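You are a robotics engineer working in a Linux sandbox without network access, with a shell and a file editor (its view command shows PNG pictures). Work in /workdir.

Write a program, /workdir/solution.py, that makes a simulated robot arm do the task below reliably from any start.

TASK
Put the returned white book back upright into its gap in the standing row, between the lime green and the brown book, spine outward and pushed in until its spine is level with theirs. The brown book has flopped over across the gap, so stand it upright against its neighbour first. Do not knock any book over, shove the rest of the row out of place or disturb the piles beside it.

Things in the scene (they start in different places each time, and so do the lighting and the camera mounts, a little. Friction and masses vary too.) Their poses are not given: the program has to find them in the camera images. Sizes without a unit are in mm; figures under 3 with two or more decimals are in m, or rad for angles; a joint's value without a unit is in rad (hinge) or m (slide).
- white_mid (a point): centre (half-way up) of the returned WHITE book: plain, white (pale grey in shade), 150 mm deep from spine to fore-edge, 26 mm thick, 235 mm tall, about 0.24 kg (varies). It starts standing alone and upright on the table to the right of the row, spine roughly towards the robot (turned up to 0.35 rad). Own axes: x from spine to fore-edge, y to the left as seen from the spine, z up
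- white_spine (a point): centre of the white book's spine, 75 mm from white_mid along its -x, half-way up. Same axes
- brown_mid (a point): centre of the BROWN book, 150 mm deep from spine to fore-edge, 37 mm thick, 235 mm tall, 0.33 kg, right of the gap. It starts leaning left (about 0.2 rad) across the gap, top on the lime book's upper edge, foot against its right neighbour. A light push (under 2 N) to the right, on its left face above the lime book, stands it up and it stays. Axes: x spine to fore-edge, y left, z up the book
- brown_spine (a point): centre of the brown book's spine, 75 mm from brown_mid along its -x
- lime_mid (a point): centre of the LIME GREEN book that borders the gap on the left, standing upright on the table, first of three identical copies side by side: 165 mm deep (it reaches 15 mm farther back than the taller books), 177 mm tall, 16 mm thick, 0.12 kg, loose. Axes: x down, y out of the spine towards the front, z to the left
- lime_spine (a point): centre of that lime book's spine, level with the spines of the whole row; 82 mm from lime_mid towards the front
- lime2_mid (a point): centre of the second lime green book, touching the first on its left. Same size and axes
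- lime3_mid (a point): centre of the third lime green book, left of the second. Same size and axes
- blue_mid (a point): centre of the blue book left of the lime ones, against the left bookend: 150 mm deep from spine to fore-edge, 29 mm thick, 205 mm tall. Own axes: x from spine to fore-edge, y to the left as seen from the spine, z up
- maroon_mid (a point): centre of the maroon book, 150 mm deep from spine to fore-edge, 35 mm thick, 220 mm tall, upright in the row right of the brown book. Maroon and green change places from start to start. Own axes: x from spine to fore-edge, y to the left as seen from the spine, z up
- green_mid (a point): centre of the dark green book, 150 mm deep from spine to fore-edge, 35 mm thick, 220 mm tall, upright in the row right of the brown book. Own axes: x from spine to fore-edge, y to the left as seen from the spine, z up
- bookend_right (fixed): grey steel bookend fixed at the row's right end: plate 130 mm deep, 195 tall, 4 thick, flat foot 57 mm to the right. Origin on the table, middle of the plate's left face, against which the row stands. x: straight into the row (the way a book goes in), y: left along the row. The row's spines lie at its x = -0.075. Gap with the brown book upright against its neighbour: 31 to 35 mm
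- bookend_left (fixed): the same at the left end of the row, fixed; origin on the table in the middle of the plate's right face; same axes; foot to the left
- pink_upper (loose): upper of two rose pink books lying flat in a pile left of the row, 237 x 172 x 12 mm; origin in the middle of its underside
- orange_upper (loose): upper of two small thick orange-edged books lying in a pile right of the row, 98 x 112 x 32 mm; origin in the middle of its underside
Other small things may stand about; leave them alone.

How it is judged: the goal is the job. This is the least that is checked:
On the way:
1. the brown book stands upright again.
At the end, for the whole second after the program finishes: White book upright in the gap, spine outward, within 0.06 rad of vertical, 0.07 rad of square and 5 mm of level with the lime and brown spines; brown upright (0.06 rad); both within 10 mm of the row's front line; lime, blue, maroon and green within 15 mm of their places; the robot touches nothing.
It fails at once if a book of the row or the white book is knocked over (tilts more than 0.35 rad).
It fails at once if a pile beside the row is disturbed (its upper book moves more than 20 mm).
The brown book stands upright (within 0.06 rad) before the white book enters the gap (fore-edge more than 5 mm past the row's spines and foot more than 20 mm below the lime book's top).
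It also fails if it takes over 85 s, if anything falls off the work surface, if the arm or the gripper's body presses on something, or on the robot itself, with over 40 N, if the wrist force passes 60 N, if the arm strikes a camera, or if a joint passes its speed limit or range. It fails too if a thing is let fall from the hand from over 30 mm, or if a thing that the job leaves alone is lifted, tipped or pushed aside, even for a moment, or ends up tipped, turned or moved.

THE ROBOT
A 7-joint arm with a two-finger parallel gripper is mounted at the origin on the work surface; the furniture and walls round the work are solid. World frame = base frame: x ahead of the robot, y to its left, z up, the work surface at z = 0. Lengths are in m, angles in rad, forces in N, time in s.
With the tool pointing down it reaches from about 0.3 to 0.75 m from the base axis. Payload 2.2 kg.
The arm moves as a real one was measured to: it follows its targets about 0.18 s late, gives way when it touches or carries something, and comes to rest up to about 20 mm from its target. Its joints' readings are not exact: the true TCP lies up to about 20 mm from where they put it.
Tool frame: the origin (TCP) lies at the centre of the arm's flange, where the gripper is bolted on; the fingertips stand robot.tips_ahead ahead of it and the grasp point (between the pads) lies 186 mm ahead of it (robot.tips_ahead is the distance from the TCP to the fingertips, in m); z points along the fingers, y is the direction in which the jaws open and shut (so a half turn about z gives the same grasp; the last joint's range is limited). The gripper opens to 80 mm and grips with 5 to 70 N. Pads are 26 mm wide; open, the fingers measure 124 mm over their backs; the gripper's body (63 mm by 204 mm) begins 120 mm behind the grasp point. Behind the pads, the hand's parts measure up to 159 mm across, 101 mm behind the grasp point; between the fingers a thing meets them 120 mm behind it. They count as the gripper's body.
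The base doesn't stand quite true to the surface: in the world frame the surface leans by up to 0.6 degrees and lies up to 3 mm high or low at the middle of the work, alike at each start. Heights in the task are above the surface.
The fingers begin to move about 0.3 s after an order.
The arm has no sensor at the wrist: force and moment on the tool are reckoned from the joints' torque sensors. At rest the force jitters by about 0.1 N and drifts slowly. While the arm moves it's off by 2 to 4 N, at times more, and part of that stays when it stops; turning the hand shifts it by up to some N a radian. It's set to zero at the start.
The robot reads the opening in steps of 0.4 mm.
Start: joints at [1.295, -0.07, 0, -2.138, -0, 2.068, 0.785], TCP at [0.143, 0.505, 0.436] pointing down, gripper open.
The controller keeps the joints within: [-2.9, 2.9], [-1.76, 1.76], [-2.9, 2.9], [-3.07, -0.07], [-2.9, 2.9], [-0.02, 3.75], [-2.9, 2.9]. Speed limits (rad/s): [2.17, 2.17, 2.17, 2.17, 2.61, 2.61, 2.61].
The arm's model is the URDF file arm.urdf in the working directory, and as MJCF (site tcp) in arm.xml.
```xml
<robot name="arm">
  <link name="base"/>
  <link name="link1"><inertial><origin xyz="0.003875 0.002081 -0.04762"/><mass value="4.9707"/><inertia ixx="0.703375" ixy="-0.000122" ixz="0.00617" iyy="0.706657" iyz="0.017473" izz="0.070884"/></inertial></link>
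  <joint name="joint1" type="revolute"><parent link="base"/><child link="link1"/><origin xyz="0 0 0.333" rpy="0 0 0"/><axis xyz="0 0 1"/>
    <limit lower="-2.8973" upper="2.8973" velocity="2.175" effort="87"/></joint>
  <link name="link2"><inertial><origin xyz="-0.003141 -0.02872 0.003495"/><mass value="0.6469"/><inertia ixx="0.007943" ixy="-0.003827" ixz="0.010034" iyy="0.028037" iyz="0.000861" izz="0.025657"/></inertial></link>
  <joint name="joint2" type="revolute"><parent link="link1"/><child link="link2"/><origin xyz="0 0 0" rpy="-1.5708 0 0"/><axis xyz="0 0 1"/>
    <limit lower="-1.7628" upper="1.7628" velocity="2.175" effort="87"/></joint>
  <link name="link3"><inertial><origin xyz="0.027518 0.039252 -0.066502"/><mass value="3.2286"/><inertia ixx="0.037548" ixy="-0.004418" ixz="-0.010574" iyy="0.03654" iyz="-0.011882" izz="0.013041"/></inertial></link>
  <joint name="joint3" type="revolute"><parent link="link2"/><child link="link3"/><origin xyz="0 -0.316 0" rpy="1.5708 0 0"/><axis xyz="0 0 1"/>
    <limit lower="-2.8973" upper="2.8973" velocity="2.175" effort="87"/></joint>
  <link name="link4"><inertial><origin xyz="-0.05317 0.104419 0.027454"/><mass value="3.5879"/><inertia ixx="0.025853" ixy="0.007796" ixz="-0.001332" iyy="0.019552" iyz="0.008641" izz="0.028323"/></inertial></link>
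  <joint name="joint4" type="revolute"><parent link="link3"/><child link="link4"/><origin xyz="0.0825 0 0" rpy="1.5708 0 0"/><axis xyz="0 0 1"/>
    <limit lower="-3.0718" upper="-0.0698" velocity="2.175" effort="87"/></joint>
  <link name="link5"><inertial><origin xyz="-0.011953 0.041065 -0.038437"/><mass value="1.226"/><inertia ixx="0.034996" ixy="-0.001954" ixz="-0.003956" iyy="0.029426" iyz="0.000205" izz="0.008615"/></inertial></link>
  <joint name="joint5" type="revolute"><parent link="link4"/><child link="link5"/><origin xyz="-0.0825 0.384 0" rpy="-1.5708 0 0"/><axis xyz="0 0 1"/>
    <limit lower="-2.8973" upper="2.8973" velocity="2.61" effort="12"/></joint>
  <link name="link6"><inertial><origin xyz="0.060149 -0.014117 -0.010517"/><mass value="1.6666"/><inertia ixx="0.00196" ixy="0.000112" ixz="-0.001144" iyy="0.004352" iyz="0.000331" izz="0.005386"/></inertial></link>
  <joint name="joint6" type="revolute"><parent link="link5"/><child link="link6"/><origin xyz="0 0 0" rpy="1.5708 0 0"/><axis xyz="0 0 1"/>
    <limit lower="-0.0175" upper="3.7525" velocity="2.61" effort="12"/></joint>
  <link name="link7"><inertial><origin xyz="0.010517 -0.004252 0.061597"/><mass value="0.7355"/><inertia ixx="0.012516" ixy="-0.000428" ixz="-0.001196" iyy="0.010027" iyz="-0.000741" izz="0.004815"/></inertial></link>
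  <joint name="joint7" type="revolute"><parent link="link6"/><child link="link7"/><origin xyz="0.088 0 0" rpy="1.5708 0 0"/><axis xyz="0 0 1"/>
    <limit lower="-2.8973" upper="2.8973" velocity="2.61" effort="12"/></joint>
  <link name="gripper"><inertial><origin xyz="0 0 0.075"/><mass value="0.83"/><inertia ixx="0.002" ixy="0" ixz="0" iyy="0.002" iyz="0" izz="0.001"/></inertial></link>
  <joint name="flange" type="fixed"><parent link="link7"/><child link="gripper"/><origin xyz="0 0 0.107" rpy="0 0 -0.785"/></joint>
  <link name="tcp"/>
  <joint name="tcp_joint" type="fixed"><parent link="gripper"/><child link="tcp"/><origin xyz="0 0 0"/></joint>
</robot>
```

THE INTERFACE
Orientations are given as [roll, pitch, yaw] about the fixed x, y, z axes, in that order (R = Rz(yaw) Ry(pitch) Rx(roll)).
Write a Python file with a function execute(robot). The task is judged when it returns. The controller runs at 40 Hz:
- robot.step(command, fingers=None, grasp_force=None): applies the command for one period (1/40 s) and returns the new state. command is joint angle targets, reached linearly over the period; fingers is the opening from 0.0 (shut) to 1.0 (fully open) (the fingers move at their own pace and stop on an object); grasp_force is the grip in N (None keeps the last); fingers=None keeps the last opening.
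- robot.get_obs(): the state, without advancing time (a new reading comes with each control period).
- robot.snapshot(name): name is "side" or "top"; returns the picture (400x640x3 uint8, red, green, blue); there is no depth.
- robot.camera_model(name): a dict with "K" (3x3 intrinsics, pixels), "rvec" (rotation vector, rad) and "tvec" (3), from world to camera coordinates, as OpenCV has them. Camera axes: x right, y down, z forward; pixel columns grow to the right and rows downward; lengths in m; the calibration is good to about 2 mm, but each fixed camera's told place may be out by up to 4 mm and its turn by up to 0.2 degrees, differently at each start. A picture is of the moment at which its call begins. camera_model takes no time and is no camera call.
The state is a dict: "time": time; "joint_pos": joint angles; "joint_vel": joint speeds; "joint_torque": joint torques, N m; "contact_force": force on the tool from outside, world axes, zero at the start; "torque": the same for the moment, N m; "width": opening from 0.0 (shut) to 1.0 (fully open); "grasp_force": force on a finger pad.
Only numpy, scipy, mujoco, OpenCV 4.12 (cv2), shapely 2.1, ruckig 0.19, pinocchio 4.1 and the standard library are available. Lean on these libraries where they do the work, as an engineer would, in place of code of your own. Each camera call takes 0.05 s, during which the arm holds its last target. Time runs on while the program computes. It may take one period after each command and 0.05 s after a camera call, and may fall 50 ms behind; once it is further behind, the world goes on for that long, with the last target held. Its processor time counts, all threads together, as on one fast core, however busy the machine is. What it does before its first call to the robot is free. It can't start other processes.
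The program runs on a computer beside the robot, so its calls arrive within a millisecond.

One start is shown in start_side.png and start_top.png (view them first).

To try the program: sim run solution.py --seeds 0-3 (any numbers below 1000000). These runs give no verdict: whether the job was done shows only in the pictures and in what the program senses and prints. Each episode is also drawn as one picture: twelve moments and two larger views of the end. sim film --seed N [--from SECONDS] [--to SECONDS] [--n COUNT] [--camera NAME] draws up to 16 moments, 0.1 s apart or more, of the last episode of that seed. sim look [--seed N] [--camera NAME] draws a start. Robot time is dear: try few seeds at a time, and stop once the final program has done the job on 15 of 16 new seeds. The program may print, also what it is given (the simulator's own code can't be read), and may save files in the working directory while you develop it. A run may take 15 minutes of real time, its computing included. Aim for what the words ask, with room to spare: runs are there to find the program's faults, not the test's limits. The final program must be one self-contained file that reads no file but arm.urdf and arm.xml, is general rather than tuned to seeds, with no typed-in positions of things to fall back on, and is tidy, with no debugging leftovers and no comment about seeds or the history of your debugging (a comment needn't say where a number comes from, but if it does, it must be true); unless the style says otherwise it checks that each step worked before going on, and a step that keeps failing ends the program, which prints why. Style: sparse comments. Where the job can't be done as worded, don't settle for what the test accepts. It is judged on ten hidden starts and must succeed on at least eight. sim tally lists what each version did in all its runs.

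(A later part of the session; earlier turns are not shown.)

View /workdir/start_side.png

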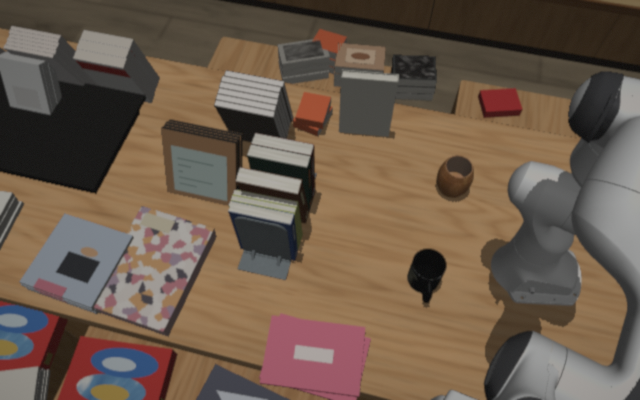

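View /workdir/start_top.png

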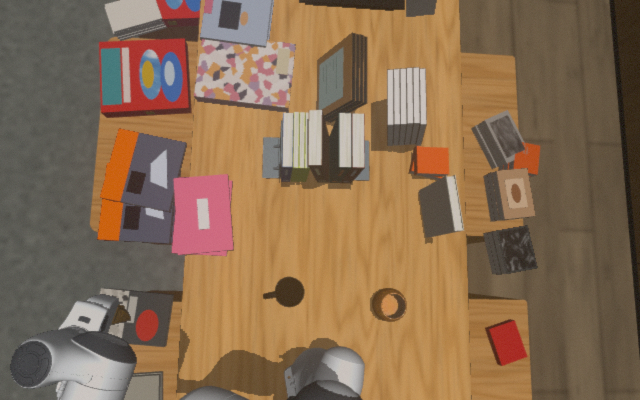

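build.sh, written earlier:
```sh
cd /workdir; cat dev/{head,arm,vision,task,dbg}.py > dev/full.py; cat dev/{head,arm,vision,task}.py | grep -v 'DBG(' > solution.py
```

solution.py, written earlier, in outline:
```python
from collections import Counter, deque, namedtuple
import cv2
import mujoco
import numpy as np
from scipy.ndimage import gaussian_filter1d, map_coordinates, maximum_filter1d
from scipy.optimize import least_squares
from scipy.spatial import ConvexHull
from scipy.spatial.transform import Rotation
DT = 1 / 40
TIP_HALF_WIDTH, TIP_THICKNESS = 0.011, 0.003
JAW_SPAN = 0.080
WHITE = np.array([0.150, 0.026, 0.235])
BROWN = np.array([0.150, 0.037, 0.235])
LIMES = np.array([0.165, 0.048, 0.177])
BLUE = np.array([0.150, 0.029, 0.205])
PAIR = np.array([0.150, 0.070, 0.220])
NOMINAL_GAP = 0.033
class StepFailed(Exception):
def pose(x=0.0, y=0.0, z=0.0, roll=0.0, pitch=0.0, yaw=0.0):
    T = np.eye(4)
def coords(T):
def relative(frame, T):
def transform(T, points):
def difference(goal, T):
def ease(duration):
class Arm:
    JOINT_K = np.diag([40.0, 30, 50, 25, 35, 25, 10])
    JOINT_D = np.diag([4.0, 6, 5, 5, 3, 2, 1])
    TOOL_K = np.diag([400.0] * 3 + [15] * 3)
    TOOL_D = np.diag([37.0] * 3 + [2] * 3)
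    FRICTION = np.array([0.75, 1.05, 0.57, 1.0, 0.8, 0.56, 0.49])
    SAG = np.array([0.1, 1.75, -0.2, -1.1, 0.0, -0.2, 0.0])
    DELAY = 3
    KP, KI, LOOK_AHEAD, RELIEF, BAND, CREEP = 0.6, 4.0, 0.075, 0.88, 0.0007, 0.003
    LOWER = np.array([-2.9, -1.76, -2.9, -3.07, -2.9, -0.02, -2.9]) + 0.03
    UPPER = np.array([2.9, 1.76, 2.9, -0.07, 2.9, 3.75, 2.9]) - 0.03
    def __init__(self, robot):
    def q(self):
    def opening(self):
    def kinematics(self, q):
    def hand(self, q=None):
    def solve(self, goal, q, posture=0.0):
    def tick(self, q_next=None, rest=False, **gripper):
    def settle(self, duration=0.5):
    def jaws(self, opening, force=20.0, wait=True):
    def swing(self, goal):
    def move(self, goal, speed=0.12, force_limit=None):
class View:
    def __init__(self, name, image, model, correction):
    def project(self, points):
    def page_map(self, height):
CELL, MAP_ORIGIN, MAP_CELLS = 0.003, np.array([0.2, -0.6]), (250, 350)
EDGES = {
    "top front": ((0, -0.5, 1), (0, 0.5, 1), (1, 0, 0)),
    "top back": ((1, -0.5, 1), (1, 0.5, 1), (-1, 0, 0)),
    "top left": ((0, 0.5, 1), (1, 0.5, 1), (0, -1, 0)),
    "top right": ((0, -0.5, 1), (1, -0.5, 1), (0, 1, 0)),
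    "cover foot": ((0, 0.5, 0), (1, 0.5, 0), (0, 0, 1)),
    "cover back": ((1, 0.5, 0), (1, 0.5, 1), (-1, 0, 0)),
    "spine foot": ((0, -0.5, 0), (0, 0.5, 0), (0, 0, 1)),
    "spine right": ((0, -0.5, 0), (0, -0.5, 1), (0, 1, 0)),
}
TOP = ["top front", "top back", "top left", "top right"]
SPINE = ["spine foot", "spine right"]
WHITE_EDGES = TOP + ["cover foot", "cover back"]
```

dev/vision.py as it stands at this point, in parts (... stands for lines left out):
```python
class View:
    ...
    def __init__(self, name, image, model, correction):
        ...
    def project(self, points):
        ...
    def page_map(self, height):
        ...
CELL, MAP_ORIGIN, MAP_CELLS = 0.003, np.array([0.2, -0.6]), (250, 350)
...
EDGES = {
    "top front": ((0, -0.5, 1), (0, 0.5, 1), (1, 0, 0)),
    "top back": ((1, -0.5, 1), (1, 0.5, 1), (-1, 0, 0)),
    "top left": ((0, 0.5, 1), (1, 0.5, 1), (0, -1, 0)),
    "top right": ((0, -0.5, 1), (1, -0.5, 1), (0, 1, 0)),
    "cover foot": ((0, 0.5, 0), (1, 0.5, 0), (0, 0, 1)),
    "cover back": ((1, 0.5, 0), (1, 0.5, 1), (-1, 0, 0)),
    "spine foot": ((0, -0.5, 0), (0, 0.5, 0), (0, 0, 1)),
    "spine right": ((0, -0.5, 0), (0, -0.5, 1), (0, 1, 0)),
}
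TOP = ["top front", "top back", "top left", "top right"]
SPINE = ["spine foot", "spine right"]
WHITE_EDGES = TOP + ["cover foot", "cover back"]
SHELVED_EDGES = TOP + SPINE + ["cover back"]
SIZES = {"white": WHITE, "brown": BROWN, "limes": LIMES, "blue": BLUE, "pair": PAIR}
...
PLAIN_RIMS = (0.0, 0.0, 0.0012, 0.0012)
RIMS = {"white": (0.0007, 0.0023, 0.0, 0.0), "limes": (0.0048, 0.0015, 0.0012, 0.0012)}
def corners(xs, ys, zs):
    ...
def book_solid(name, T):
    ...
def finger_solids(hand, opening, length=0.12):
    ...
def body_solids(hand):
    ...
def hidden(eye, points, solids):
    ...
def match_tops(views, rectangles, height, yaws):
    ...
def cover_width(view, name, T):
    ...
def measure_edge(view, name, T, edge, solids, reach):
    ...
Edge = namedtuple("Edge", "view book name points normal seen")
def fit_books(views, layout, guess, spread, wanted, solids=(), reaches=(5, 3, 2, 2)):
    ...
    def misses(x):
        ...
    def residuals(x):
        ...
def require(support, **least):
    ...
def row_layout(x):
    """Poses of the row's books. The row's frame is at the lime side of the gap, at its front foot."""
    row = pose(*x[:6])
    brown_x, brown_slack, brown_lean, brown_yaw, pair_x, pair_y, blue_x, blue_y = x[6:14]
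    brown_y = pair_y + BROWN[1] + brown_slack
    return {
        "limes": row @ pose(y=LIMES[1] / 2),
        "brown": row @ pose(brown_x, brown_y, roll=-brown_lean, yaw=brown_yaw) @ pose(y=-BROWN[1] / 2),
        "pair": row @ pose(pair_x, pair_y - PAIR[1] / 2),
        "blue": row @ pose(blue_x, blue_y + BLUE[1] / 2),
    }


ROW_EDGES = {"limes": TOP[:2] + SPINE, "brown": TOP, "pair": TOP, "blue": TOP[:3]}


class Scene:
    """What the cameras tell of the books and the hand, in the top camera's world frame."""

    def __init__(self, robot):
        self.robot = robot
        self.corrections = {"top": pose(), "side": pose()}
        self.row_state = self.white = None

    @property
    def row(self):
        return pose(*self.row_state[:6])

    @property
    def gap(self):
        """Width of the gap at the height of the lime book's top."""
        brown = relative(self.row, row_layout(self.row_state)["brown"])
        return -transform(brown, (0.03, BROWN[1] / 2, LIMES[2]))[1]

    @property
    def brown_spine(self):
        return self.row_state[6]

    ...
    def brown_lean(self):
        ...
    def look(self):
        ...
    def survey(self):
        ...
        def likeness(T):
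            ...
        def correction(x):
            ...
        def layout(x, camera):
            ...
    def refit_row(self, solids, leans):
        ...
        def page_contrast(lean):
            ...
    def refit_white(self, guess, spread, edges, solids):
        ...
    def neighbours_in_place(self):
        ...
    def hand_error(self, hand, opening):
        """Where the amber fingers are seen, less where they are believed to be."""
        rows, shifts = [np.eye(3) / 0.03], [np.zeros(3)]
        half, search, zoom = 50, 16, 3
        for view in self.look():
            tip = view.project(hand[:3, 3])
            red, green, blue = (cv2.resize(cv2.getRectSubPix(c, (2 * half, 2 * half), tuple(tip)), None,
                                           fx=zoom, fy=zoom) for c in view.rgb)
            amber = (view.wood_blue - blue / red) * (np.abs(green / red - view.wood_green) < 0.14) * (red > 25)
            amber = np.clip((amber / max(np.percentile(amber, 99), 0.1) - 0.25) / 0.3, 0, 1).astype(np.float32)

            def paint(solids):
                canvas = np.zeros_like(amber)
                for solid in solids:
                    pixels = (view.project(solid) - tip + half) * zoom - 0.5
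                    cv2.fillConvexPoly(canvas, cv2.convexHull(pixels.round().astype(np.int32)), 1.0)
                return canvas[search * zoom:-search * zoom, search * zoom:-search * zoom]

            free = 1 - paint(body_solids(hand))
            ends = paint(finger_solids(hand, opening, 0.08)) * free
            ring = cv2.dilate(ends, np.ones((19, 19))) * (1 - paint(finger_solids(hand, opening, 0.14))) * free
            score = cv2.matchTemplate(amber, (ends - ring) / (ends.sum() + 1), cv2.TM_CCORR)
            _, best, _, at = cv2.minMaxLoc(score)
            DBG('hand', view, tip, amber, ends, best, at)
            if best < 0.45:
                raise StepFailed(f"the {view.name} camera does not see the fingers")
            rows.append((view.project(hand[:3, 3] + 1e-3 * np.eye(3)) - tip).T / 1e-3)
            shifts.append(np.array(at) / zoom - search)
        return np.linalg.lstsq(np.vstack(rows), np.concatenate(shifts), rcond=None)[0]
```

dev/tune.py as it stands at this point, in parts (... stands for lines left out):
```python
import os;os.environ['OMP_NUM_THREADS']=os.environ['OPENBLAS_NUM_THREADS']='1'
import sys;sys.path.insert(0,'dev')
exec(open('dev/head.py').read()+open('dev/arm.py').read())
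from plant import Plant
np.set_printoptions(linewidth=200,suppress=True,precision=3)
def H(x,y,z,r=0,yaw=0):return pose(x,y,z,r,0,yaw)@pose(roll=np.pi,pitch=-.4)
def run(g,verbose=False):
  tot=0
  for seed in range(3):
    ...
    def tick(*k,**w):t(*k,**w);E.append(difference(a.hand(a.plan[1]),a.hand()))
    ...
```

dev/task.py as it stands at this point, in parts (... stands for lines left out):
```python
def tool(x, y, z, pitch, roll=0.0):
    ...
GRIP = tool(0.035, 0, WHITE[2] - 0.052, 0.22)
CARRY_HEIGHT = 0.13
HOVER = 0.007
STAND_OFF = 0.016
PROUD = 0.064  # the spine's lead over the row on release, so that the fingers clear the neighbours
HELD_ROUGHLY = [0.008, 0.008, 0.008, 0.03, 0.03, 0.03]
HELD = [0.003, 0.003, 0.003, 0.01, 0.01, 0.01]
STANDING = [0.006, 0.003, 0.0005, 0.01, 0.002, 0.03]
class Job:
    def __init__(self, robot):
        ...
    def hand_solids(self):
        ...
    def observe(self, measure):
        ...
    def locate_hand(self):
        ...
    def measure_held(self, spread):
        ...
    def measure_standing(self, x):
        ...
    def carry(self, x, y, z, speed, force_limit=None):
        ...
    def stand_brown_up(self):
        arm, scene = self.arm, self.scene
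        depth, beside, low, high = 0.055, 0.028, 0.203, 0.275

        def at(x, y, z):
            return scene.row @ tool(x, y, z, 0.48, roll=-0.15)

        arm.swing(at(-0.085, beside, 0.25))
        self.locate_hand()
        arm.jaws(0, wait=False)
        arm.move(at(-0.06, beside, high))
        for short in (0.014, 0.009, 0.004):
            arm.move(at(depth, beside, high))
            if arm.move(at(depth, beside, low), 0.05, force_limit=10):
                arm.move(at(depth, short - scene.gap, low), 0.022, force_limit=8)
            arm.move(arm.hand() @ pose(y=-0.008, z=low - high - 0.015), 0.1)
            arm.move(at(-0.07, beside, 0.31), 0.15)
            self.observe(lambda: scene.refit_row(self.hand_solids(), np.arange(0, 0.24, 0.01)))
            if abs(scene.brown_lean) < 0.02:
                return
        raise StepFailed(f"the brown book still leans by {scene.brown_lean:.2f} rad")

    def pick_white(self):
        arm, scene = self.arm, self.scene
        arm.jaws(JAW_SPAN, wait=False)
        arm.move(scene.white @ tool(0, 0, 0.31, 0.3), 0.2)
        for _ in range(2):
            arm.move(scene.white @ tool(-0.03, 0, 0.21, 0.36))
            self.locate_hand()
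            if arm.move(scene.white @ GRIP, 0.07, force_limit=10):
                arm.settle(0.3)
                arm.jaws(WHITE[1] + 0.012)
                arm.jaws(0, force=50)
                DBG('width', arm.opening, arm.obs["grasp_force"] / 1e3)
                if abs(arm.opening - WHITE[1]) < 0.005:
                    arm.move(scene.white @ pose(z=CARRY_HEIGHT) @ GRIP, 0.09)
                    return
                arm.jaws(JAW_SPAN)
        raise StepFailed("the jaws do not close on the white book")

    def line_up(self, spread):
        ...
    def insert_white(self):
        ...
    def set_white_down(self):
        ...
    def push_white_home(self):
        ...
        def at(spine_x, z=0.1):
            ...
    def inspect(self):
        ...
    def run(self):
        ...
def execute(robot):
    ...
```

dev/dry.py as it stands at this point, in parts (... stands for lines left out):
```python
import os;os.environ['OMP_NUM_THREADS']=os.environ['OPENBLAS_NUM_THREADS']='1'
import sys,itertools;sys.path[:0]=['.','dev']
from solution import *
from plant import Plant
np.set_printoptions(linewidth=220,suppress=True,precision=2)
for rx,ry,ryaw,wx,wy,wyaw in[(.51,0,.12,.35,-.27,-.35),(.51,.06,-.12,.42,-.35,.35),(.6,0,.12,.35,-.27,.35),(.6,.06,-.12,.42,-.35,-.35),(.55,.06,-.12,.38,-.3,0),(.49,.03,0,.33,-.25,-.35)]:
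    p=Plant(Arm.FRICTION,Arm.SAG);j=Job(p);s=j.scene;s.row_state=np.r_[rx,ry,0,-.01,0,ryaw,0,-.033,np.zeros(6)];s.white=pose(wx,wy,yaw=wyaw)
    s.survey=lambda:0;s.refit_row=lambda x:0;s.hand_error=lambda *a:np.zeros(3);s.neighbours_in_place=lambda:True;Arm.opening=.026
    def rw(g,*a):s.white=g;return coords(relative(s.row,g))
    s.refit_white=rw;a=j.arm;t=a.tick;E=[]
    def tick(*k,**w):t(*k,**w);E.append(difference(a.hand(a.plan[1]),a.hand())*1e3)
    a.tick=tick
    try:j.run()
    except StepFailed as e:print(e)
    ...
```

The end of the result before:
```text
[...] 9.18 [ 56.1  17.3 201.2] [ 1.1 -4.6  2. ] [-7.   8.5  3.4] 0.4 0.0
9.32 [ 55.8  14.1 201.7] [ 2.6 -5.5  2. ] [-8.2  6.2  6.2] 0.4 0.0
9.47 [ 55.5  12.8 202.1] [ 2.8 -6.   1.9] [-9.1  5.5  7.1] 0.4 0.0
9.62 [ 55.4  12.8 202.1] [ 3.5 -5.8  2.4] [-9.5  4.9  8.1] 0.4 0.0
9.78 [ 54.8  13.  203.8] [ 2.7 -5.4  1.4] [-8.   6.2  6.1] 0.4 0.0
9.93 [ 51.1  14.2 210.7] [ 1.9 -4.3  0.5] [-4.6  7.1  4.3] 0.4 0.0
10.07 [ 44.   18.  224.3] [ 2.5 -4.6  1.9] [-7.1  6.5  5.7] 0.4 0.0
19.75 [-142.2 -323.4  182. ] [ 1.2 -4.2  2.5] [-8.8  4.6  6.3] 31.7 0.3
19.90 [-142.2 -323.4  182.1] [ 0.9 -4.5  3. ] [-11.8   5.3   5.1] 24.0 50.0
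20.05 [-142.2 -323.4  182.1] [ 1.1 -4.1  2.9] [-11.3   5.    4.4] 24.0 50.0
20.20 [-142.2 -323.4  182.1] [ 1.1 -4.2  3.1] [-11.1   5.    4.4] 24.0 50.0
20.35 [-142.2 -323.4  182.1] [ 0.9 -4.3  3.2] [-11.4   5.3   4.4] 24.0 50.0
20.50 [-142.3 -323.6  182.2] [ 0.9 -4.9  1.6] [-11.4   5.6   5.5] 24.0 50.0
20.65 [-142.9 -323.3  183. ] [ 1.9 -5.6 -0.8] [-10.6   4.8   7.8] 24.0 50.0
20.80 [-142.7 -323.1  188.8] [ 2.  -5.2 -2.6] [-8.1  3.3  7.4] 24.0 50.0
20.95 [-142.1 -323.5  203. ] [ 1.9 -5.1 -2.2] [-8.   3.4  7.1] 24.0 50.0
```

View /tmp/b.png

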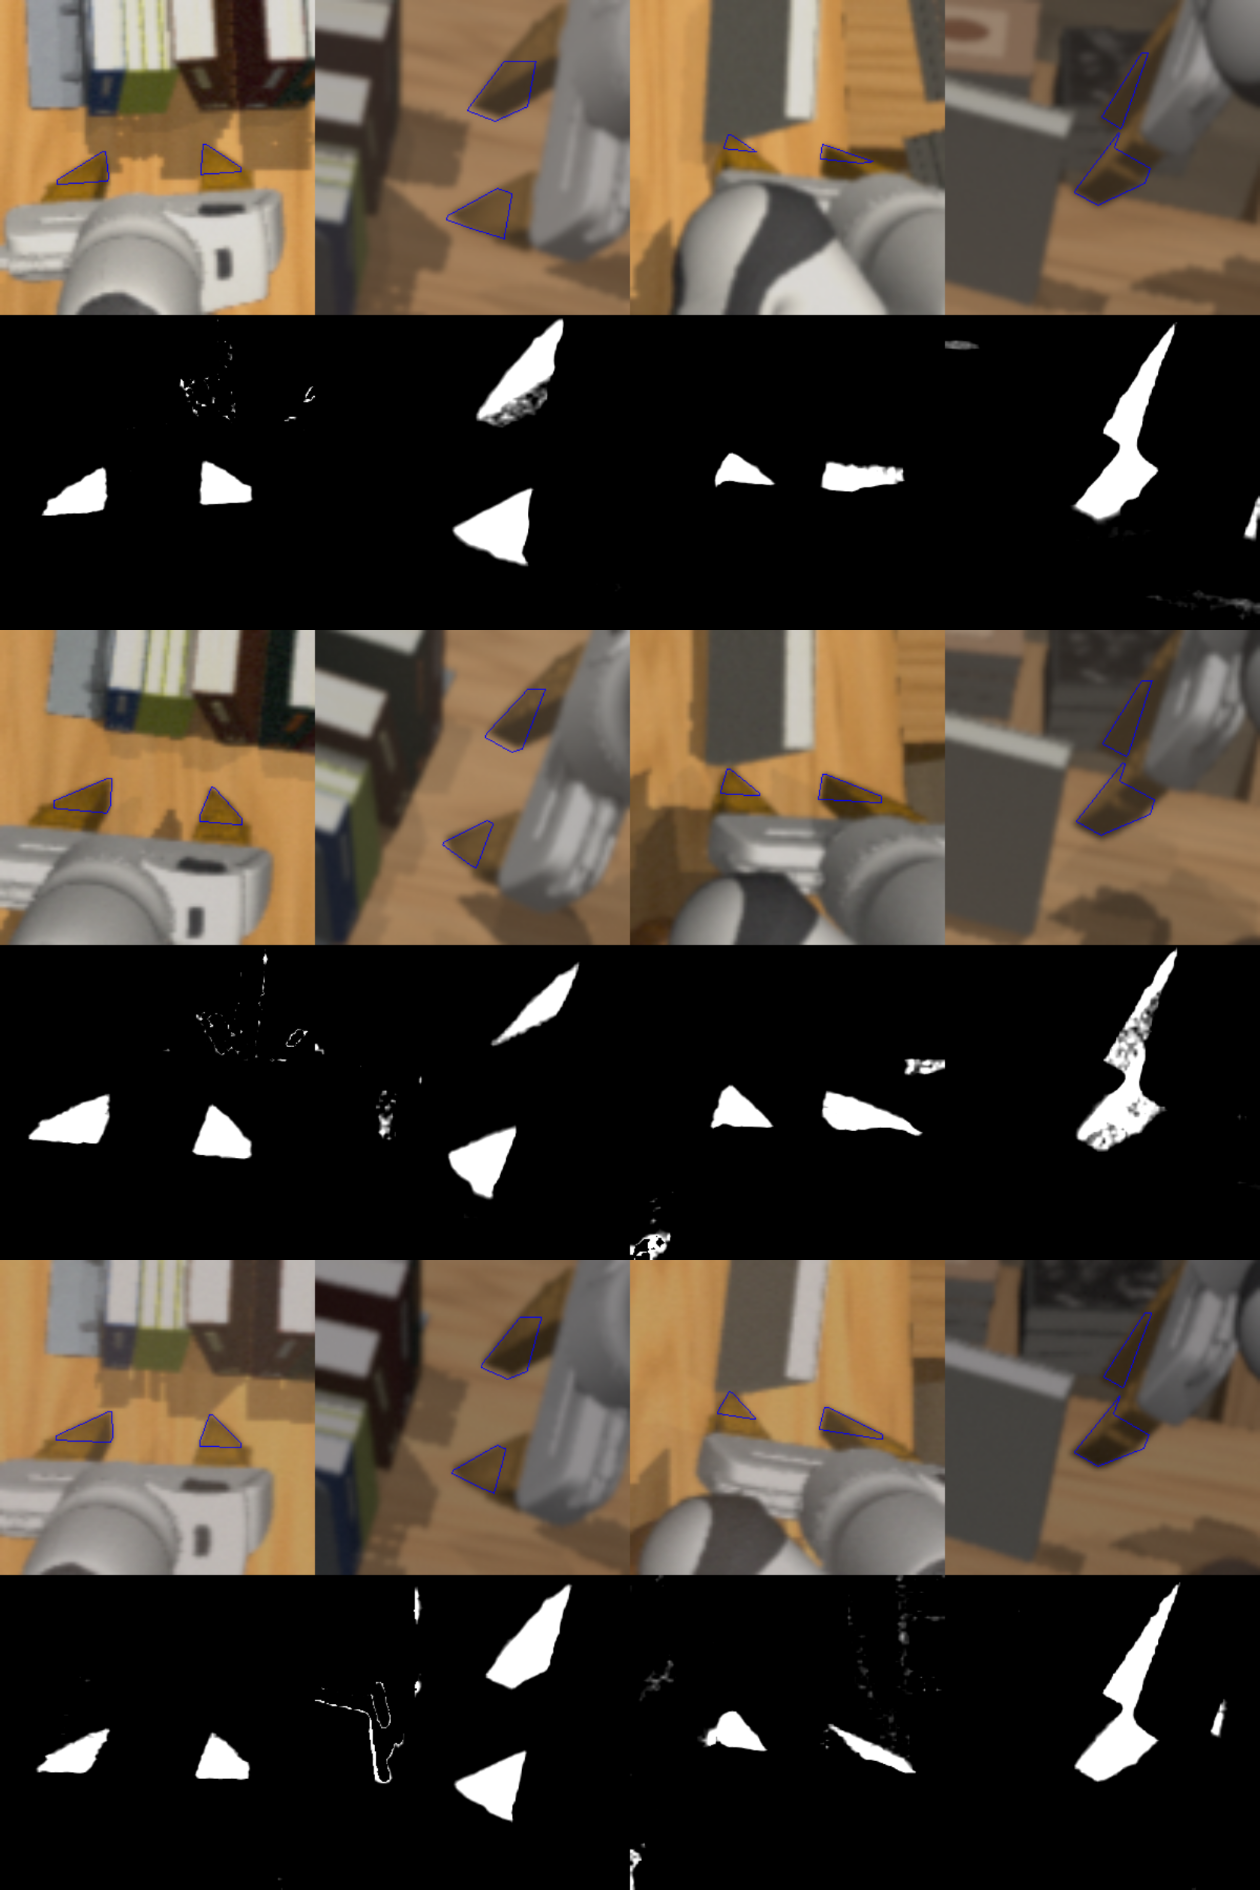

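```bash
cd /workdir; cat > dev/g.py <<'E'
import pickle,sys,glob,numpy as np
sys.path.insert(0,'.');from solution import *
np.set_printoptions(linewidth=250,suppress=True,precision=0)
for f in sys.argv[1:]:
  L,LOG,F=pickle.load(open(f'data/run_{f}.pkl','rb'))
  class R:tips_ahead=.2053;get_obs=lambda s:LOG[0][1]
  a=Arm(R());row=pose(*L[1]['row'][:6]);a.offset=L[2]['offset'];X=[]
  for q,o in LOG:
    p=relative(row,a.hand(o['joint_pos']))[:3,3]*1e3
    if 6<o['time']<L[2]['obs']['time'] and p[2]<208:X.append([p[1],*o['contact_force'],o['grasp_force']])
  X=np.array(X);X[:,1:4]-=X[:10,1:4].mean(0);i=np.argmax(X[:,0]<X[0,0]-1);print(f,'max',X[:,2].max().round(1),'end y',X[:,0].min().round(1));X=X[i:i+50]
  print(X[:,[0,2,3]].T.round().astype(int))
E
python dev/g.py 6086 8493 5492 688 8665 2350 674; sim film --seed 6 --from 8.6 --to 10 --n 8 --camera top
```

```text
6086 max 3.4 end y 11.7
[[27 26 26 25 25 24 24 23 23 22 21 21 20 19 18 18 17 16 16 15 14 14 13 13 13 12 12 12 12 12 12 12 12 12 12 12 12 12 12 12 12 12 12 12 12]
 [ 2  1  1  1  1  0  0  1  3  3  3  3  2  1  1  1  1  1  0 -1  0  0 -1  0  0 -1 -1 -1 -1 -1 -1 -1  0 -1 -1 -1  0  0  0  0 -1  0  1  0  0]
 [ 1  1  0  0  1  1  0 -1  0 -1  0 -1 -1 -1 -2 -2 -1 -2 -2 -1  0 -1 -1 -2 -2 -1 -2 -1 -2 -2 -2 -2 -1 -1 -1 -1 -1 -1 -2 -2 -2 -2 -2 -2 -3]]
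8493 max 2.8 end y 11.6
[[27 27 26 26 26 25 25 24 24 23 22 21 21 20 19 18 18 17 16 15 15 14 14 13 13 12 12 12 12 12 12 12 12 12 12 12 12 12 12 12 12 12 12 12 12 12]
 [-1  0  0  0  0  0  0  0 -1  0  1  0  1  1  2  2  1  3  2  1  1  1  1  1  1  0  0  0  0  0  0  0  0  0  0  0  0  0  0  0  0  0  0  0  0  1]
 [ 0  0  0  0  0  0  0 -1 -2 -1 -2 -1 -2 -1 -1 -2 -1 -1  0 -1 -1 -1  0  0  0  0  0  0 -1 -1 -1 -1 -1 -1 -1 -1 -1 -1 -1 -2 -2 -2 -2 -2 -3 -4]]
5492 max 4.1 end y 12.0
[[27 26 26 26 25 25 24 24 23 22 21 21 20 19 19 18 17 17 16 15 15 14 14 13 13 13 12 12 12 12 12 12 12 12 12 12 12 12 12 12 12 12 12 12 13]
 [ 0  1  1  1  1  3  3  2  2  2  3  3  4  4  4  4  3  3  3  3  3  3  2  2  2  2  2  2  1  2  2  2  2  2  2  2  2  3  3  2  1  0  0  0  0]
 [ 1  1  0  0  1  0 -1 -1 -1 -1 -1  0  0  0  1  0 -1 -1 -1  0  0  0 -1  0 -1  0 -1 -1 -1 -1 -1  0  0  0  0  0 -1  0  0  0  0  0 -1 -2 -1]]
688 max 4.5 end y 11.9
[[27 27 26 26 25 25 24 24 23 22 21 20 20 19 18 17 17 16 15 15 14 14 13 13 13 13 12 12 12 12 12 12 12 12 12 12 12 12 12 12 12 12 13 13]
 [ 2  2  3  3  3  3  4  4  4  4  3  3  2  2  1  2  2  2  2  3  2  2  2  3  4  3  3  3  3  3  4  4  4  4  4  4  4  3  3  3  2  1  1  1]
 [ 0  0  0  0  0  0  0 -1 -2 -1 -1  0 -1 -2 -3 -2 -1 -2 -2 -2 -1 -1 -2 -2 -2 -2 -2 -1 -1 -2 -1 -2 -1 -2 -2 -3 -2 -3 -2 -2 -2 -1 -3 -3]]
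8665 max 2.3 end y 11.4
[[27 26 26 26 25 24 24 23 23 22 21 21 20 19 18 18 17 16 16 15 14 14 13 13 13 12 12 12 12 12 11 11 11 11 11 11 11 11 11 11 11 11 12 12 12 12]
 [ 1  2  2  1  2  1  2  2  2  1  0  1  1  2  0  1  1  0  1  2  1  0  1  1  1  2  2  2  2  2  1  1  1  1  1  1  1  1  1  1  0  0  1  1  0  0]
 [ 0  0  0  0  0 -1 -1 -2 -1 -1 -2 -2 -3 -1 -2  0  0  0  0  0  0  1 -1 -1 -1 -2 -2 -2 -2 -2 -2 -1 -1 -1 -1 -1 -1 -1 -1 -1 -1 -2 -2 -2 -2 -2]]
2350 max 1.2 end y 9.3
[[27 27 26 26 25 25 24 24 23 22 22 21 20 19 19 18 17 16 15 15 14 13 13 12 12 11 11 10 10 10 10 10  9  9  9  9  9  9  9  9  9  9  9  9  9 10 10]
 [-2 -1 -1 -3 -2 -1 -1 -2 -1 -1  0  0 -1 -1  0  1  1  0  0  0  0 -1 -1 -1 -1 -1  0  0 -1 -1 -1 -1  0 -1 -1 -1 -1 -1 -1 -1 -1 -1 -2 -2 -1 -2 -1]
 [-1 -1  0 -1 -1  0  1  0  0 -1 -2 -2 -1 -1  0 -1  0 -1 -1  0 -1 -2 -2 -1 -1 -1 -1 -1  0  0  0  0  0 -1  0  0  0  0 -1 -1 -1 -1 -1 -1 -2 -1 -2]]
674 max 2.4 end y 10.4
[[27 27 26 26 25 25 24 24 23 22 22 21 20 20 19 18 17 17 16 15 15 14 13 13 12 12 12 11 11 11 11 11 10 10 10 10 10 10 10 10 10 10 11 11 11 11]
 [-1 -1  0  0  0  0  0 -1  0  1  2  1  1  2  2  1  0  1  2  2  0 -1 -1  0  0  0  0  0  0  1  1  1  1  0  0  1  0  0  0  0  1  0  1  0  0  0]
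 [-1  0 -1 -1 -2 -2 -2 -1 -1  0 -1 -2 -3 -3 -2 -1 -2 -2 -2 -1 -2 -2 -2 -2 -3 -3 -3 -2 -2 -1 -1 -2 -2 -1 -1 -2 -1 -1 -1 -1 -1 -1 -1 -2 -2 -2]]
picture: /workdir/pics/part_0_6.png
```

```bash
cd /workdir; python - <<'E'
s=open('dev/vision.py').read()
s=s.replace('''    @property
    def brown_spine''','''    @property
    def full_gap(self):
        """Width the gap would have with the brown book flat against its neighbour."""
        return -self.row_state[11] - BROWN[1]

    @property
    def brown_spine''').replace("best < 0.45","best < 0.3")
open('dev/vision.py','w').write(s)
s=open('dev/arm.py').read()
s=s.replace('''    def tick(''','''    def within_easy_reach(self, goal):
        try:
            return self.solve(goal, self.q)[3] > self.LOWER[3] + 0.17
        except StepFailed:
            return False

    def tick(''').rstrip()+"\n\n\n"
open('dev/arm.py','w').write(s)
s=open('dev/task.py').read()
s=s.replace("short - scene.gap","short - scene.full_gap").replace("0.055, 0.028,","0.055, 0.031,").replace("(0.014, 0.009, 0.004)","(0.015, 0.010, 0.005)")
s=s.replace('''        for _ in range(2):
            arm.move(scene.white @ tool(-0.03, 0, 0.21, 0.36))
''','''        # The more the hand is pitched, the more of the fingers the cameras see.
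        lookouts = [scene.white @ tool(-0.03, 0, 0.21, pitch) for pitch in (0.5, 0.43, 0.36)]
        lookout = next(filter(arm.within_easy_reach, lookouts), lookouts[-1])
        for _ in range(2):
            arm.move(lookout)
''')
open('dev/task.py','w').write(s)
E
bash dev/build.sh; sed -i 's/refit_row=lambda x:0/refit_row=lambda *x:0/; s/0,-.033,np.zeros(6)/0,0,0,0,0,-.07,0,.048/' dev/dry.py; python dev/dry.py; sim run dev/full.py --seeds 9-10 | grep -v -e match
```

```bash
cd /workdir; sed -n 180,520p solution.py; awk 'length>120' solution.py
```

```text
47.7 [-0.55 -0.87 -0.27 -2.92 -0.33  2.    0.09] [ 1.3  -0.06  0.16 -2.14  0.17  2.87  1.01] [1.08 0.82 0.38 0.69 0.15 0.74 0.68] [1.61 1.37 1.61 2.75 3.86 3.39]
49.6 [-0.72 -0.94 -0.63 -2.91 -0.62  1.96 -0.86] [ 1.3   0.02  0.37 -1.99  0.55  2.85  1.59] [1.08 0.8  0.67 0.67 0.63 0.74 1.44] [1.58 1.54 1.51 2.12 4.14 2.72]
48.0 [-0.51 -0.68 -0.61 -2.69 -0.37  2.01 -0.65] [ 1.3   0.14  0.18 -2.14  0.24  2.84  1.02] [1.09 0.68 0.54 0.53 0.38 0.54 1.05] [1.59 1.26 1.01 1.95 3.14 3.03]
49.3 [-0.56 -0.6  -0.39 -2.69 -0.59  2.07  0.18] [ 1.3   0.14  0.3  -2.06  0.19  2.82  1.54] [1.1  0.67 0.38 0.72 0.49 0.87 0.79] [1.5  1.3  0.91 1.96 4.03 3.  ]
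48.7 [-0.54 -0.77 -0.59 -2.79 -0.62  2.04 -0.2 ] [ 1.3   0.01  0.32 -2.14  0.17  2.84  1.57] [1.08 0.74 0.54 0.62 0.44 0.7  1.1 ] [1.46 1.49 1.1  2.34 4.59 2.56]
47.6 [-0.51 -0.96 -0.32 -2.99 -0.49  1.95  0.23] [ 1.3  -0.06  0.21 -2.14  0.19  2.87  1.33] [1.08 0.87 0.48 0.74 0.25 0.81 0.57] [1.71 1.35 1.59 2.11 4.36 3.38]
seed 9: ran (53.86 s, 1.96 s of it while the program computed)
  peaks (forces smoothed over 0.04 s; joint_speed as a share of its limit): {'wrist_N': 3.99, 'joint_speed': 0.5}
  printed:
       sup {'limes': 45, 'brown': 98, 'pair': 110, 'blue': 53, 'white': 119} 0.5 survey [ 564.7   16.2    0.1  -11.6   -2.9   67.8    0.1   -0.   191.2   -1.2   -0.1  -73.4    0.    47.2 -170.3 -334.3 -155.4   -3.7    3.4   -6.1   -0.1    0.     2.6] [ 417.4 -328.9    3.5  -11.    -4.7  -87.6]
       top 0.9   side 0.68 4.4 handerr [ -0.5   0.8 -13.5] [ -0.5   0.8 -13.5]
       move True dF [-1.1 -3.  -0.9] [3.  0.4 2.9]
       move True dF [-0.5 -0.6 -2.2] [2.5 3.3 1.6]
       sup {'limes': 84, 'brown': 95, 'pair': 69, 'blue': 53} 13.9 row [564.8  14.7   0.5 -11.2  -3.1  68.   -0.1   0.2   3.9  -2.3  -0.1 -72.   -0.   48.8]
       top 0.77   side 0.88 18.2 handerr [ 3.7 17.2 17.2] [ 3.2 18.   3.6]
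       move True dF [-2.3 -2.5 -3.3] [0.8 1.3 0.3]
     22.1 width 23.6 50.0
       sup {'white': 94} 28.9 white [-4.5  8.8  1.9 15.3 17.2 -2.1] [-179.4   -8.2   27.    15.5   16.9   -2.1]
       sup {'white': 90} 30.5 white [-0.7 -0.8 -0.1 -1.6  0.5  2. ] [-166.6  -17.8    7.1   -1.5    0.3    1.9]
       move True dF [-2.4 -2.  -3. ] [0.4 1.2 1.3]
     32.6 neigh [938.1 925.6]
       sup {'white': 73} 33.2 white [-0.3 -0.2 -0.3 -0.7  0.   0.3] [-141.4  -17.4    6.6   -0.6    0.3    0.3]
       move True dF [-3.4 -1.9 -0.3] [1.3 1.4 2.7]
       move False dF [-0.4 -0.7 -0.5] [1.9 1.3 6.7]
       sup {'white': 53} 38.0 white [-0.7 -0.3 -0.9 -2.7  1.6 -0.1] [-63.  -17.4   0.7  -2.9  -1.4  -0.5]
       sup {'white': 97} 42.0 white [ 0.3  1.1  0.2  4.4 -0.5 -1.5] [-62.7 -16.3   0.2   4.4  -0.5  -2. ]
       move True dF [-2.6 -2.7 -2.9] [1.5 0.7 0.4]
       sup {'white': 77} 45.5 white [-4.5 -0.5  0.1  1.5 -0.5  8.9] [-15.6 -16.8   0.1   1.5  -0.5   6.9]
       move True dF [-2.9 -1.3 -1.9] [0.2 1.6 0.6]
       sup {'white': 76} 47.2 white [-0.3  0.1  0.1  1.7 -0.4  1.3] [ -5.  -16.7   0.1   1.7  -0.4   8.2]
       move True dF [-1.  -0.6 -0.7] [1.  0.8 0.5]
       sup {'white': 77} 48.5 white [0.  0.  0.1 2.1 0.1 0.8] [ -1.  -16.6   0.1   2.1   0.1   9. ]
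       sup {'limes': 79, 'brown': 74, 'pair': 69, 'blue': 53} 51.5 row [564.4  14.9   0.7 -11.3  -2.2  68.3  -0.    0.3  -0.7   1.1   0.  -72.2   0.2  48.6]
       sup {'white': 100} 52.3 white [ 0.2  0.1 -0.   2.5 -0.8 -0.1] [ -0.4 -16.7  -0.    2.5  -0.8   8.6]
    Done: white spine -0.4 mm from the lime and -0.3 mm from the brown, tilt +0.003 rad, turn +0.009 rad; brown tilt -0.001 rad.
    data/run_8665.pkl
seed 10: ran (23.48 s, 1.51 s of it while the program computed)
  peaks (forces smoothed over 0.04 s; joint_speed as a share of its limit): {'wrist_N': 15.19, 'joint_speed': 0.5}
  printed:
       sup {'limes': 41, 'brown': 97, 'pair': 107, 'blue': 54, 'white': 129} 0.5 survey [ 586.1   23.    -1.2   -6.    -3.4  -83.2   -0.3   -0.   194.2   -3.1   -0.1  -73.1    0.    47.9 -183.1 -375.4  315.4   -0.5    3.6   -0.3   -1.2   -0.5    2.9] [ 372.5 -335.8    0.5   -6.8   -1.4  232.1]
       top 0.86   side 0.35 4.4 handerr [-20.3   1.5  37.4] [-20.3   1.5  37.4]
       move False dF [-5.3 -1.9 -1.2] [ 1.1  1.7 11.3]
       sup {'limes': 38, 'brown': 97, 'pair': 107, 'blue': 54} 10.6 row [586.1  23.   -1.1  -8.   -2.7 -84.2  -0.4  -0.1 194.3  -3.1  -0.2 -73.4  -0.1  47.5]
       move False dF [-1.9 -0.6  0.2] [ 2.   2.9 12.8]
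       sup {'limes': 38, 'brown': 97, 'pair': 107, 'blue': 54} 16.2 row [586.1  22.9  -1.1  -9.6  -2.2 -84.4  -0.5  -0.2 194.2  -3.1  -0.3 -73.6  -0.2  47.3]
       move False dF [-2.1 -0.8 -1.1] [ 3.1  3.1 11.4]
       sup {'limes': 38, 'brown': 97, 'pair': 107, 'blue': 54} 21.9 row [586.1  22.8  -1.1 -11.1  -1.7 -84.7  -0.6  -0.3 194.3  -3.   -0.4 -73.7  -0.2  47.1]
    Stopped: the brown book still leans by 0.19 rad.
    data/run_2374.pkl
seed 9 drawn, picture: /workdir/pics/film_20_9.png
seed 10 drawn, picture: /workdir/pics/film_20_10.png
2 run
```

```text
            done = s
            forces.append(self.obs["contact_force"])
            if force_limit and (unloaded - np.mean(forces, 0)) @ delta[:3] > force_limit * length:
                self.plan.extend([self.q] * len(self.plan))
                self.integral = integral
                return False
        return True


class View:
    """One picture. Its pale and lime channels are zero on the wood, lit or shaded."""

    def __init__(self, name, image, model, correction):
        self.name, self.K = name, np.array(model["K"])
        self.T = pose(*np.ravel(model["tvec"]))
        self.T[:3, :3] = Rotation.from_rotvec(np.ravel(model["rvec"])).as_matrix()
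        self.T = self.T @ correction
        self.eye = np.linalg.inv(self.T)[:3, 3]
        self.rgb = red, green, blue = cv2.split(image.astype(np.float32) - image.min() + 1)
        wood = (red > 1.15 * green) & (green > 1.15 * blue) & (red > red.mean())
        self.wood_green = np.median(green[wood] / red[wood])
        self.wood_blue = np.median(blue[wood] / red[wood])
        self.channels = {"blue": blue, "pale": blue - self.wood_blue * red, "lime": green - self.wood_green * red}

    def project(self, points):
        p = transform(self.T, points) @ self.K.T
        return p[..., :2] / p[..., 2:]

    def page_map(self, height):
        """Whiteness, 0 to 1, on a level plane over the workspace; rows run along x."""
        plane = np.array([[0, CELL, MAP_ORIGIN[0]], [CELL, 0, MAP_ORIGIN[1]], [0, 0, height], [0, 0, 1]])
        flat = cv2.warpPerspective(self.channels["pale"], self.K @ self.T[:3] @ plane, MAP_CELLS[::-1],
                                   flags=cv2.INTER_LINEAR | cv2.WARP_INVERSE_MAP)
        return np.clip(flat / np.percentile(flat, 97), 0, 1).astype(np.float32)


CELL, MAP_ORIGIN, MAP_CELLS = 0.003, np.array([0.2, -0.6]), (250, 350)

# Edges of a unit book (origin at the foot of its spine): two ends and the inward direction.
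EDGES = {
    "top front": ((0, -0.5, 1), (0, 0.5, 1), (1, 0, 0)),
    "top back": ((1, -0.5, 1), (1, 0.5, 1), (-1, 0, 0)),
    "top left": ((0, 0.5, 1), (1, 0.5, 1), (0, -1, 0)),
    "top right": ((0, -0.5, 1), (1, -0.5, 1), (0, 1, 0)),
    "cover foot": ((0, 0.5, 0), (1, 0.5, 0), (0, 0, 1)),
    "cover back": ((1, 0.5, 0), (1, 0.5, 1), (-1, 0, 0)),
    "spine foot": ((0, -0.5, 0), (0, 0.5, 0), (0, 0, 1)),
    "spine right": ((0, -0.5, 0), (0, -0.5, 1), (0, 1, 0)),
}
TOP = ["top front", "top back", "top left", "top right"]
SPINE = ["spine foot", "spine right"]
WHITE_EDGES = TOP + ["cover foot", "cover back"]
SHELVED_EDGES = TOP + SPINE + ["cover back"]
SIZES = {"white": WHITE, "brown": BROWN, "limes": LIMES, "blue": BLUE, "pair": PAIR}
# How far inside each of the TOP edges the bright pages begin.
PLAIN_RIMS = (0.0, 0.0, 0.0012, 0.0012)
RIMS = {"white": (0.0007, 0.0023, 0.0, 0.0), "limes": (0.0048, 0.0015, 0.0012, 0.0012)}


def corners(xs, ys, zs):
    return np.array([(x, y, z) for x in xs for y in ys for z in zs], float)


def book_solid(name, T):
    return transform(T, corners((0, 1), (-0.5, 0.5), (0, 1)) * SIZES[name])


def finger_solids(hand, opening, length=0.12):
    """The two wedge-shaped fingers, from their tips back to the given length."""
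    wedge = np.vstack([corners((-TIP_HALF_WIDTH - 0.065 * d, TIP_HALF_WIDTH + 0.065 * d),
                               (opening / 2, opening / 2 + TIP_THICKNESS + 0.35 * d), [-d])
                       for d in (0, length)])
    return [transform(hand, wedge * (1, side, 1)) for side in (1, -1)]


def body_solids(hand):
    """The gripper's body and the wrist."""
    ring = np.linspace(0, 2 * np.pi, 12, endpoint=False)
    wrist = [(0.05 * np.cos(a), 0.05 * np.sin(a), z) for a in ring for z in (-0.2, -0.42)]
    return [transform(hand, corners((-0.031, 0.031), (-0.105, 0.105), (-0.135, -0.205))), transform(hand, wrist)]


def hidden(eye, points, solids):
    """Which points have one of the convex solids between them and the eye."""
    blocked = np.zeros(len(points), bool)
    for solid in solids:
        planes = ConvexHull(solid).equations
        rate = (eye - points) @ planes[:, :3].T + 1e-12
        cross = -(points @ planes[:, :3].T + planes[:, 3]) / rate
        blocked |= np.where(rate < 0, cross, 0).max(1) < np.where(rate > 0, cross, 1).min(1)
    return blocked


def match_tops(views, rectangles, height, yaws):
    """Places (x, y, yaw), best first, of a pattern of page tops (depth, y from, y to) on a darker ground."""
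    maps = [view.page_map(height) for view in views]
    outlines = [corners((0, depth), (y0, y1), [0])[[0, 1, 3, 2]] for depth, y0, y1 in rectangles]
    scores = []
    for yaw in yaws:
        cells = (transform(pose(yaw=yaw), outlines)[..., 1::-1] / CELL).round().astype(np.int32)
        anchor = 5 - cells.min((0, 1))
        template = np.zeros((cells.max((0, 1)) + anchor + 6)[::-1], np.float32)
        for outline in cells + anchor:
            cv2.fillConvexPoly(template, outline, 1.0)
        ring = cv2.dilate(template, np.ones((9, 9))) - template
        kernel = template / template.sum() - ring / ring.sum()
        top, side = (cv2.filter2D(flat, -1, kernel, anchor=anchor.tolist()).clip(0) for flat in maps)
        scores.append(np.sqrt(top * cv2.dilate(side, np.ones((9, 9)))))
    score, turn = np.max(scores, 0), yaws[np.argmax(scores, 0)]
    peaks = np.argwhere((score == cv2.dilate(score, np.ones((31, 31)))) & (score > 0.2))
    peaks = sorted(map(tuple, peaks), key=lambda cell: -score[cell])
    return [np.r_[MAP_ORIGIN + np.array(cell) * CELL, turn[cell]] for cell in peaks]


def cover_width(view, name, T):
    """Pixels between the foot and the top of a book's left cover."""
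    foot, top, far_foot = view.project(book_solid(name, T)[[2, 3, 6]])
    return abs(np.linalg.det([top - foot, far_foot - foot])) / np.linalg.norm(far_foot - foot)


def measure_edge(view, name, T, edge, solids, reach):
    """Points on a book's edge, the edge's normal in the picture, and where it is seen along that."""
    if (view.name, name, edge) == ("side", "white", "top right"):
        return None  # the shaded inside of the far cover blurs this edge
    if edge.startswith("cover") and cover_width(view, name, T) < reach + 2:
        return None  # too near the brighter top edge to be told from it
    a, b, inward = np.array(EDGES[edge])
    channel = "blue" if edge in TOP else "lime" if name == "limes" else "pale"
    rim = RIMS.get(name, PLAIN_RIMS)[TOP.index(edge)] * inward if edge in TOP else 0
    a, b = a * SIZES[name] + rim, b * SIZES[name] + rim
    start, end, inside = view.project(transform(T, [a, b, a + 0.01 * inward]))
    length = np.linalg.norm(end - start)
    if length < 6:
        return None
    along = (end - start) / length
    normal = np.array([-along[1], along[0]])
    normal *= np.sign(normal @ (inside - start))
    local = a + np.linspace(2.5 / length, 1 - 2.5 / length, round(length / 3))[:, None] * (b - a)
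    clear = ~np.any([hidden(view.eye, transform(T, local + s * inward), solids) for s in (-0.003, 0.003)], 0)
    local = local[clear]
    pixels = view.project(transform(T, local))
    steps = np.arange(-reach - 2, reach + 2.1, 0.25)
    grid = pixels[:, None, None] + steps[:, None, None] * normal + np.arange(-1, 2)[:, None] * along
    profile = map_coordinates(view.channels[channel], [grid[..., 1], grid[..., 0]], order=1).mean(2)
    rise = gaussian_filter1d(profile, 2.5, order=1, mode="nearest") * 4
    crests = np.where(rise == maximum_filter1d(rise, 3), rise, 0)
    peak = (crests * np.exp(-0.5 * (steps / reach) ** 2))[:, 7:-7].argmax(1) + 7
    before, at, after = (rise[np.arange(len(peak)), peak + i] for i in (-1, 0, 1))
    good = (at > before) & (at > after) & (at > (3 if channel == "blue" else 1.5))
    if good.sum() < 2:
        return None
    shift = steps[peak[good]] + 0.125 * (before - after)[good] / (before - 2 * at + after)[good]
    return Edge(view, name, edge, local[good], normal, pixels[good] @ normal + shift)


Edge = namedtuple("Edge", "view book name points normal seen")


def fit_books(views, layout, guess, spread, wanted, solids=(), reaches=(5, 3, 2, 2)):
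    """Fit layout(x, camera) -> {book: pose} to the wanted edges. Returns x and matching points per book."""
    def misses(x):
        poses = {view.name: layout(x, view.name) for view in views}
        return [e.view.project(transform(poses[e.view.name][e.book], e.points)) @ e.normal - e.seen
                for e in edges]

    def residuals(x):
        miss = np.concatenate(misses(x)) / 0.5
        return np.r_[np.sign(miss) * np.sqrt(np.log1p(miss**2)), (x - guess) / spread]

    x = guess = np.array(guess, float)
    for reach in reaches:
        edges = []
        for view in views:
            poses = layout(x, view.name)
            for book, names in wanted.items():
                others = [*solids, *(book_solid(n, T) for n, T in poses.items() if n != book)]
                edges += filter(None, (measure_edge(view, book, poses[book], n, others, reach) for n in names))
        if not edges:
            return x, Counter()
        x = least_squares(residuals, x, x_scale=spread, ftol=1e-3, max_nfev=12).x
    support = Counter()
    for edge, miss in zip(edges, misses(x)):
        support[edge.book] += np.sum(np.abs(miss) < 0.8)
    return x, support


def require(support, **least):
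    for book, count in least.items():
        if support[book] < count:
            raise StepFailed(f"too little of the outline of '{book}' matches the pictures")


def row_layout(x):
    """Poses of the row's books. The row's frame is at the lime side of the gap, at its front foot."""
    row = pose(*x[:6])
    brown_x, brown_slack, brown_lean, brown_yaw, pair_x, pair_y, blue_x, blue_y = x[6:14]
    brown_y = pair_y + BROWN[1] + brown_slack
    return {
        "limes": row @ pose(y=LIMES[1] / 2),
        "brown": row @ pose(brown_x, brown_y, roll=-brown_lean, yaw=brown_yaw) @ pose(y=-BROWN[1] / 2),
        "pair": row @ pose(pair_x, pair_y - PAIR[1] / 2),
        "blue": row @ pose(blue_x, blue_y + BLUE[1] / 2),
    }


ROW_EDGES = {"limes": TOP[:2] + SPINE, "brown": TOP, "pair": TOP, "blue": TOP[:3]}


class Scene:
    """What the cameras tell of the books and the hand, in the top camera's world frame."""

    def __init__(self, robot):
        self.robot = robot
        self.corrections = {"top": pose(), "side": pose()}
        self.row_state = self.white = None

    @property
    def row(self):
        return pose(*self.row_state[:6])

    @property
    def gap(self):
        """Width of the gap at the height of the lime book's top."""
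        brown = relative(self.row, row_layout(self.row_state)["brown"])
        return -transform(brown, (0.03, BROWN[1] / 2, LIMES[2]))[1]

    @property
    def full_gap(self):
        """Width the gap would have with the brown book flat against its neighbour."""
        return -self.row_state[11] - BROWN[1]

    @property
    def brown_spine(self):
        return self.row_state[6]

    @property
    def brown_lean(self):
        return self.row_state[8]

    def look(self):
        return [View(name, self.robot.snapshot(name), self.robot.camera_model(name), correction)
                for name, correction in self.corrections.items()]

    def survey(self):
        """Find the row and the white book, and register the side camera to the top one."""
        views = self.look()
        pair_y = -NOMINAL_GAP - BROWN[1]
        tops = [(BROWN[0], -0.025, LIMES[1] + BLUE[1]), (PAIR[0], pair_y - PAIR[1], pair_y)]
        rows = match_tops(views, tops, PAIR[2], np.arange(-0.4, 0.41, 0.04))
        if not rows:
            raise StepFailed("the row is not to be found in the pictures")
        pivot = pose(*rows[0][:2], yaw=rows[0][2])
        singles = [pose(x, y, yaw=yaw) for x, y, yaw in
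                   match_tops(views, [(WHITE[0], -0.012, 0.012)], WHITE[2], np.arange(-0.8, 0.81, 0.04))]
        singles = [T for T in singles if relative(pivot, T)[1, 3] < pair_y - PAIR[1] - 0.05][:4]
        if not singles:
            raise StepFailed("the white book is not to be found in the pictures")

        def likeness(T):
            return fit_books(views, lambda x, _: {"white": T @ pose(*x[:3], yaw=x[3])}, np.zeros(4),
                             [0.01, 0.01, 0.01, 0.05], {"white": WHITE_EDGES}, reaches=(5, 2))[1]["white"]

        white = coords(relative(pivot, max(singles, key=likeness)))[[0, 1, 5]]

        def correction(x):
            return pivot @ pose(*x[17:]) @ np.linalg.inv(pivot)

        def layout(x, camera):
            poses = {**row_layout(x), "white": pose(*x[:6]) @ pose(*x[14:16], yaw=x[16])}
            shift = correction(x) if camera == "side" else pose()
            return {name: shift @ T for name, T in poses.items()}

        guess = np.r_[coords(pivot), 0, 0, 0.19, 0, 0, pair_y, 0, LIMES[1], white, np.zeros(6)]
        spread = np.r_[0.01, 0.01, 0.003, 0.008, 0.008, 0.05, 0.002, 0.0003, 0.02, 0.01, 0.001, 0.004, 0.001,
                       0.002, 0.01, 0.01, 0.05, [0.005] * 3, [0.002] * 3]
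        wanted = {**ROW_EDGES, "white": WHITE_EDGES}
        x, support = fit_books(views, layout, guess, spread, wanted, reaches=(5, 4, 3, 2, 2))
        require(support, white=80, brown=50, pair=50, limes=12)
        self.row_state, self.white = x[:14], layout(x, "top")["white"]
        self.corrections["side"] = self.corrections["side"] @ correction(x)

    def refit_row(self, solids, leans):
        """Measure the row again, with the brown book near one of the given leans."""
        views = self.look()

        def page_contrast(lean):
            brown = row_layout(np.r_[self.row_state[:8], lean, self.row_state[9:]])["brown"]
            xs = np.linspace(0.02, 0.13, 12)
            pages, cover = corners(xs, (-0.01, 0.012), [BROWN[2]]), corners(xs, [BROWN[1] / 2], [0.215])
            side = views[1]
            bright, dark = (map_coordinates(side.channels["pale"], side.project(transform(brown, p)).T[::-1], order=1)
                            for p in (pages, cover))
            return bright.mean() - dark.mean()

        guess = self.row_state.copy()
        guess[8] = max(leans, key=page_contrast)
        spread = [0.002, 0.002, 0.0005, 0.002, 0.002, 0.005, 0.004, 0.0005, 0.02, 0.02, 0.002, 0.003, 0.002, 0.002]
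        wanted = {**ROW_EDGES, "limes": ROW_EDGES["limes"] + ["top right"]} if guess[8] < 0.1 else ROW_EDGES
        x, support = fit_books(views, lambda x, _: row_layout(x), guess, spread, wanted, solids, (3, 2, 2))
        require(support, brown=20, pair=20, limes=8)
        self.row_state = x

    def refit_white(self, guess, spread, edges, solids):
        """Measure the white book near a guessed pose. Returns its coordinates in the row's frame."""
        row = row_layout(self.row_state)
        x, support = fit_books(self.look(), lambda x, _: {**row, "white": guess @ pose(*x)}, np.zeros(6), spread,
                               {"white": edges}, solids, (7, 5, 3, 2, 2) if spread[1] > 0.005 else (4, 3, 2))
        require(support, white=25)
        self.white = guess @ pose(*x)
        return coords(relative(self.row, self.white))

    def neighbours_in_place(self):
        """Whether pages, rather than a spine pushed back, show at the front of the gap's two neighbours."""
        top = self.look()[0]
        spots = [(0.0095, 0.008, LIMES[2]), (self.brown_spine + 0.005, -self.gap - BROWN[1] / 2, BROWN[2])]
        rgb = np.array([map_coordinates(c, top.project(transform(self.row, spots)).T[::-1], order=1)
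                        for c in top.rgb])
        return np.all(rgb.min(0) > 0.5 * rgb.max(0))

    def hand_error(self, hand, opening):
        """Where the amber fingers are seen, less where they are believed to be."""
        rows, shifts = [np.eye(3) / 0.03], [np.zeros(3)]
        half, search, zoom = 50, 16, 3
        for view in self.look():
            tip = view.project(hand[:3, 3])
            red, green, blue = (cv2.resize(cv2.getRectSubPix(c, (2 * half, 2 * half), tuple(tip)), None,
                                           fx=zoom, fy=zoom) for c in view.rgb)
            amber = (view.wood_blue - blue / red) * (np.abs(green / red - view.wood_green) < 0.14) * (red > 25)
            amber = np.clip((amber / max(np.percentile(amber, 99), 0.1) - 0.25) / 0.3, 0, 1).astype(np.float32)

            def paint(solids):
                canvas = np.zeros_like(amber)
                for solid in solids:
                    pixels = (view.project(solid) - tip + half) * zoom - 0.5
                    cv2.fillConvexPoly(canvas, cv2.convexHull(pixels.round().astype(np.int32)), 1.0)
                return canvas[search * zoom:-search * zoom, search * zoom:-search * zoom]

            free = 1 - paint(body_solids(hand))
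            ends = paint(finger_solids(hand, opening, 0.08)) * free
            ring = cv2.dilate(ends, np.ones((19, 19))) * (1 - paint(finger_solids(hand, opening, 0.14))) * free
            score = cv2.matchTemplate(amber, (ends - ring) / (ends.sum() + 1), cv2.TM_CCORR)
```

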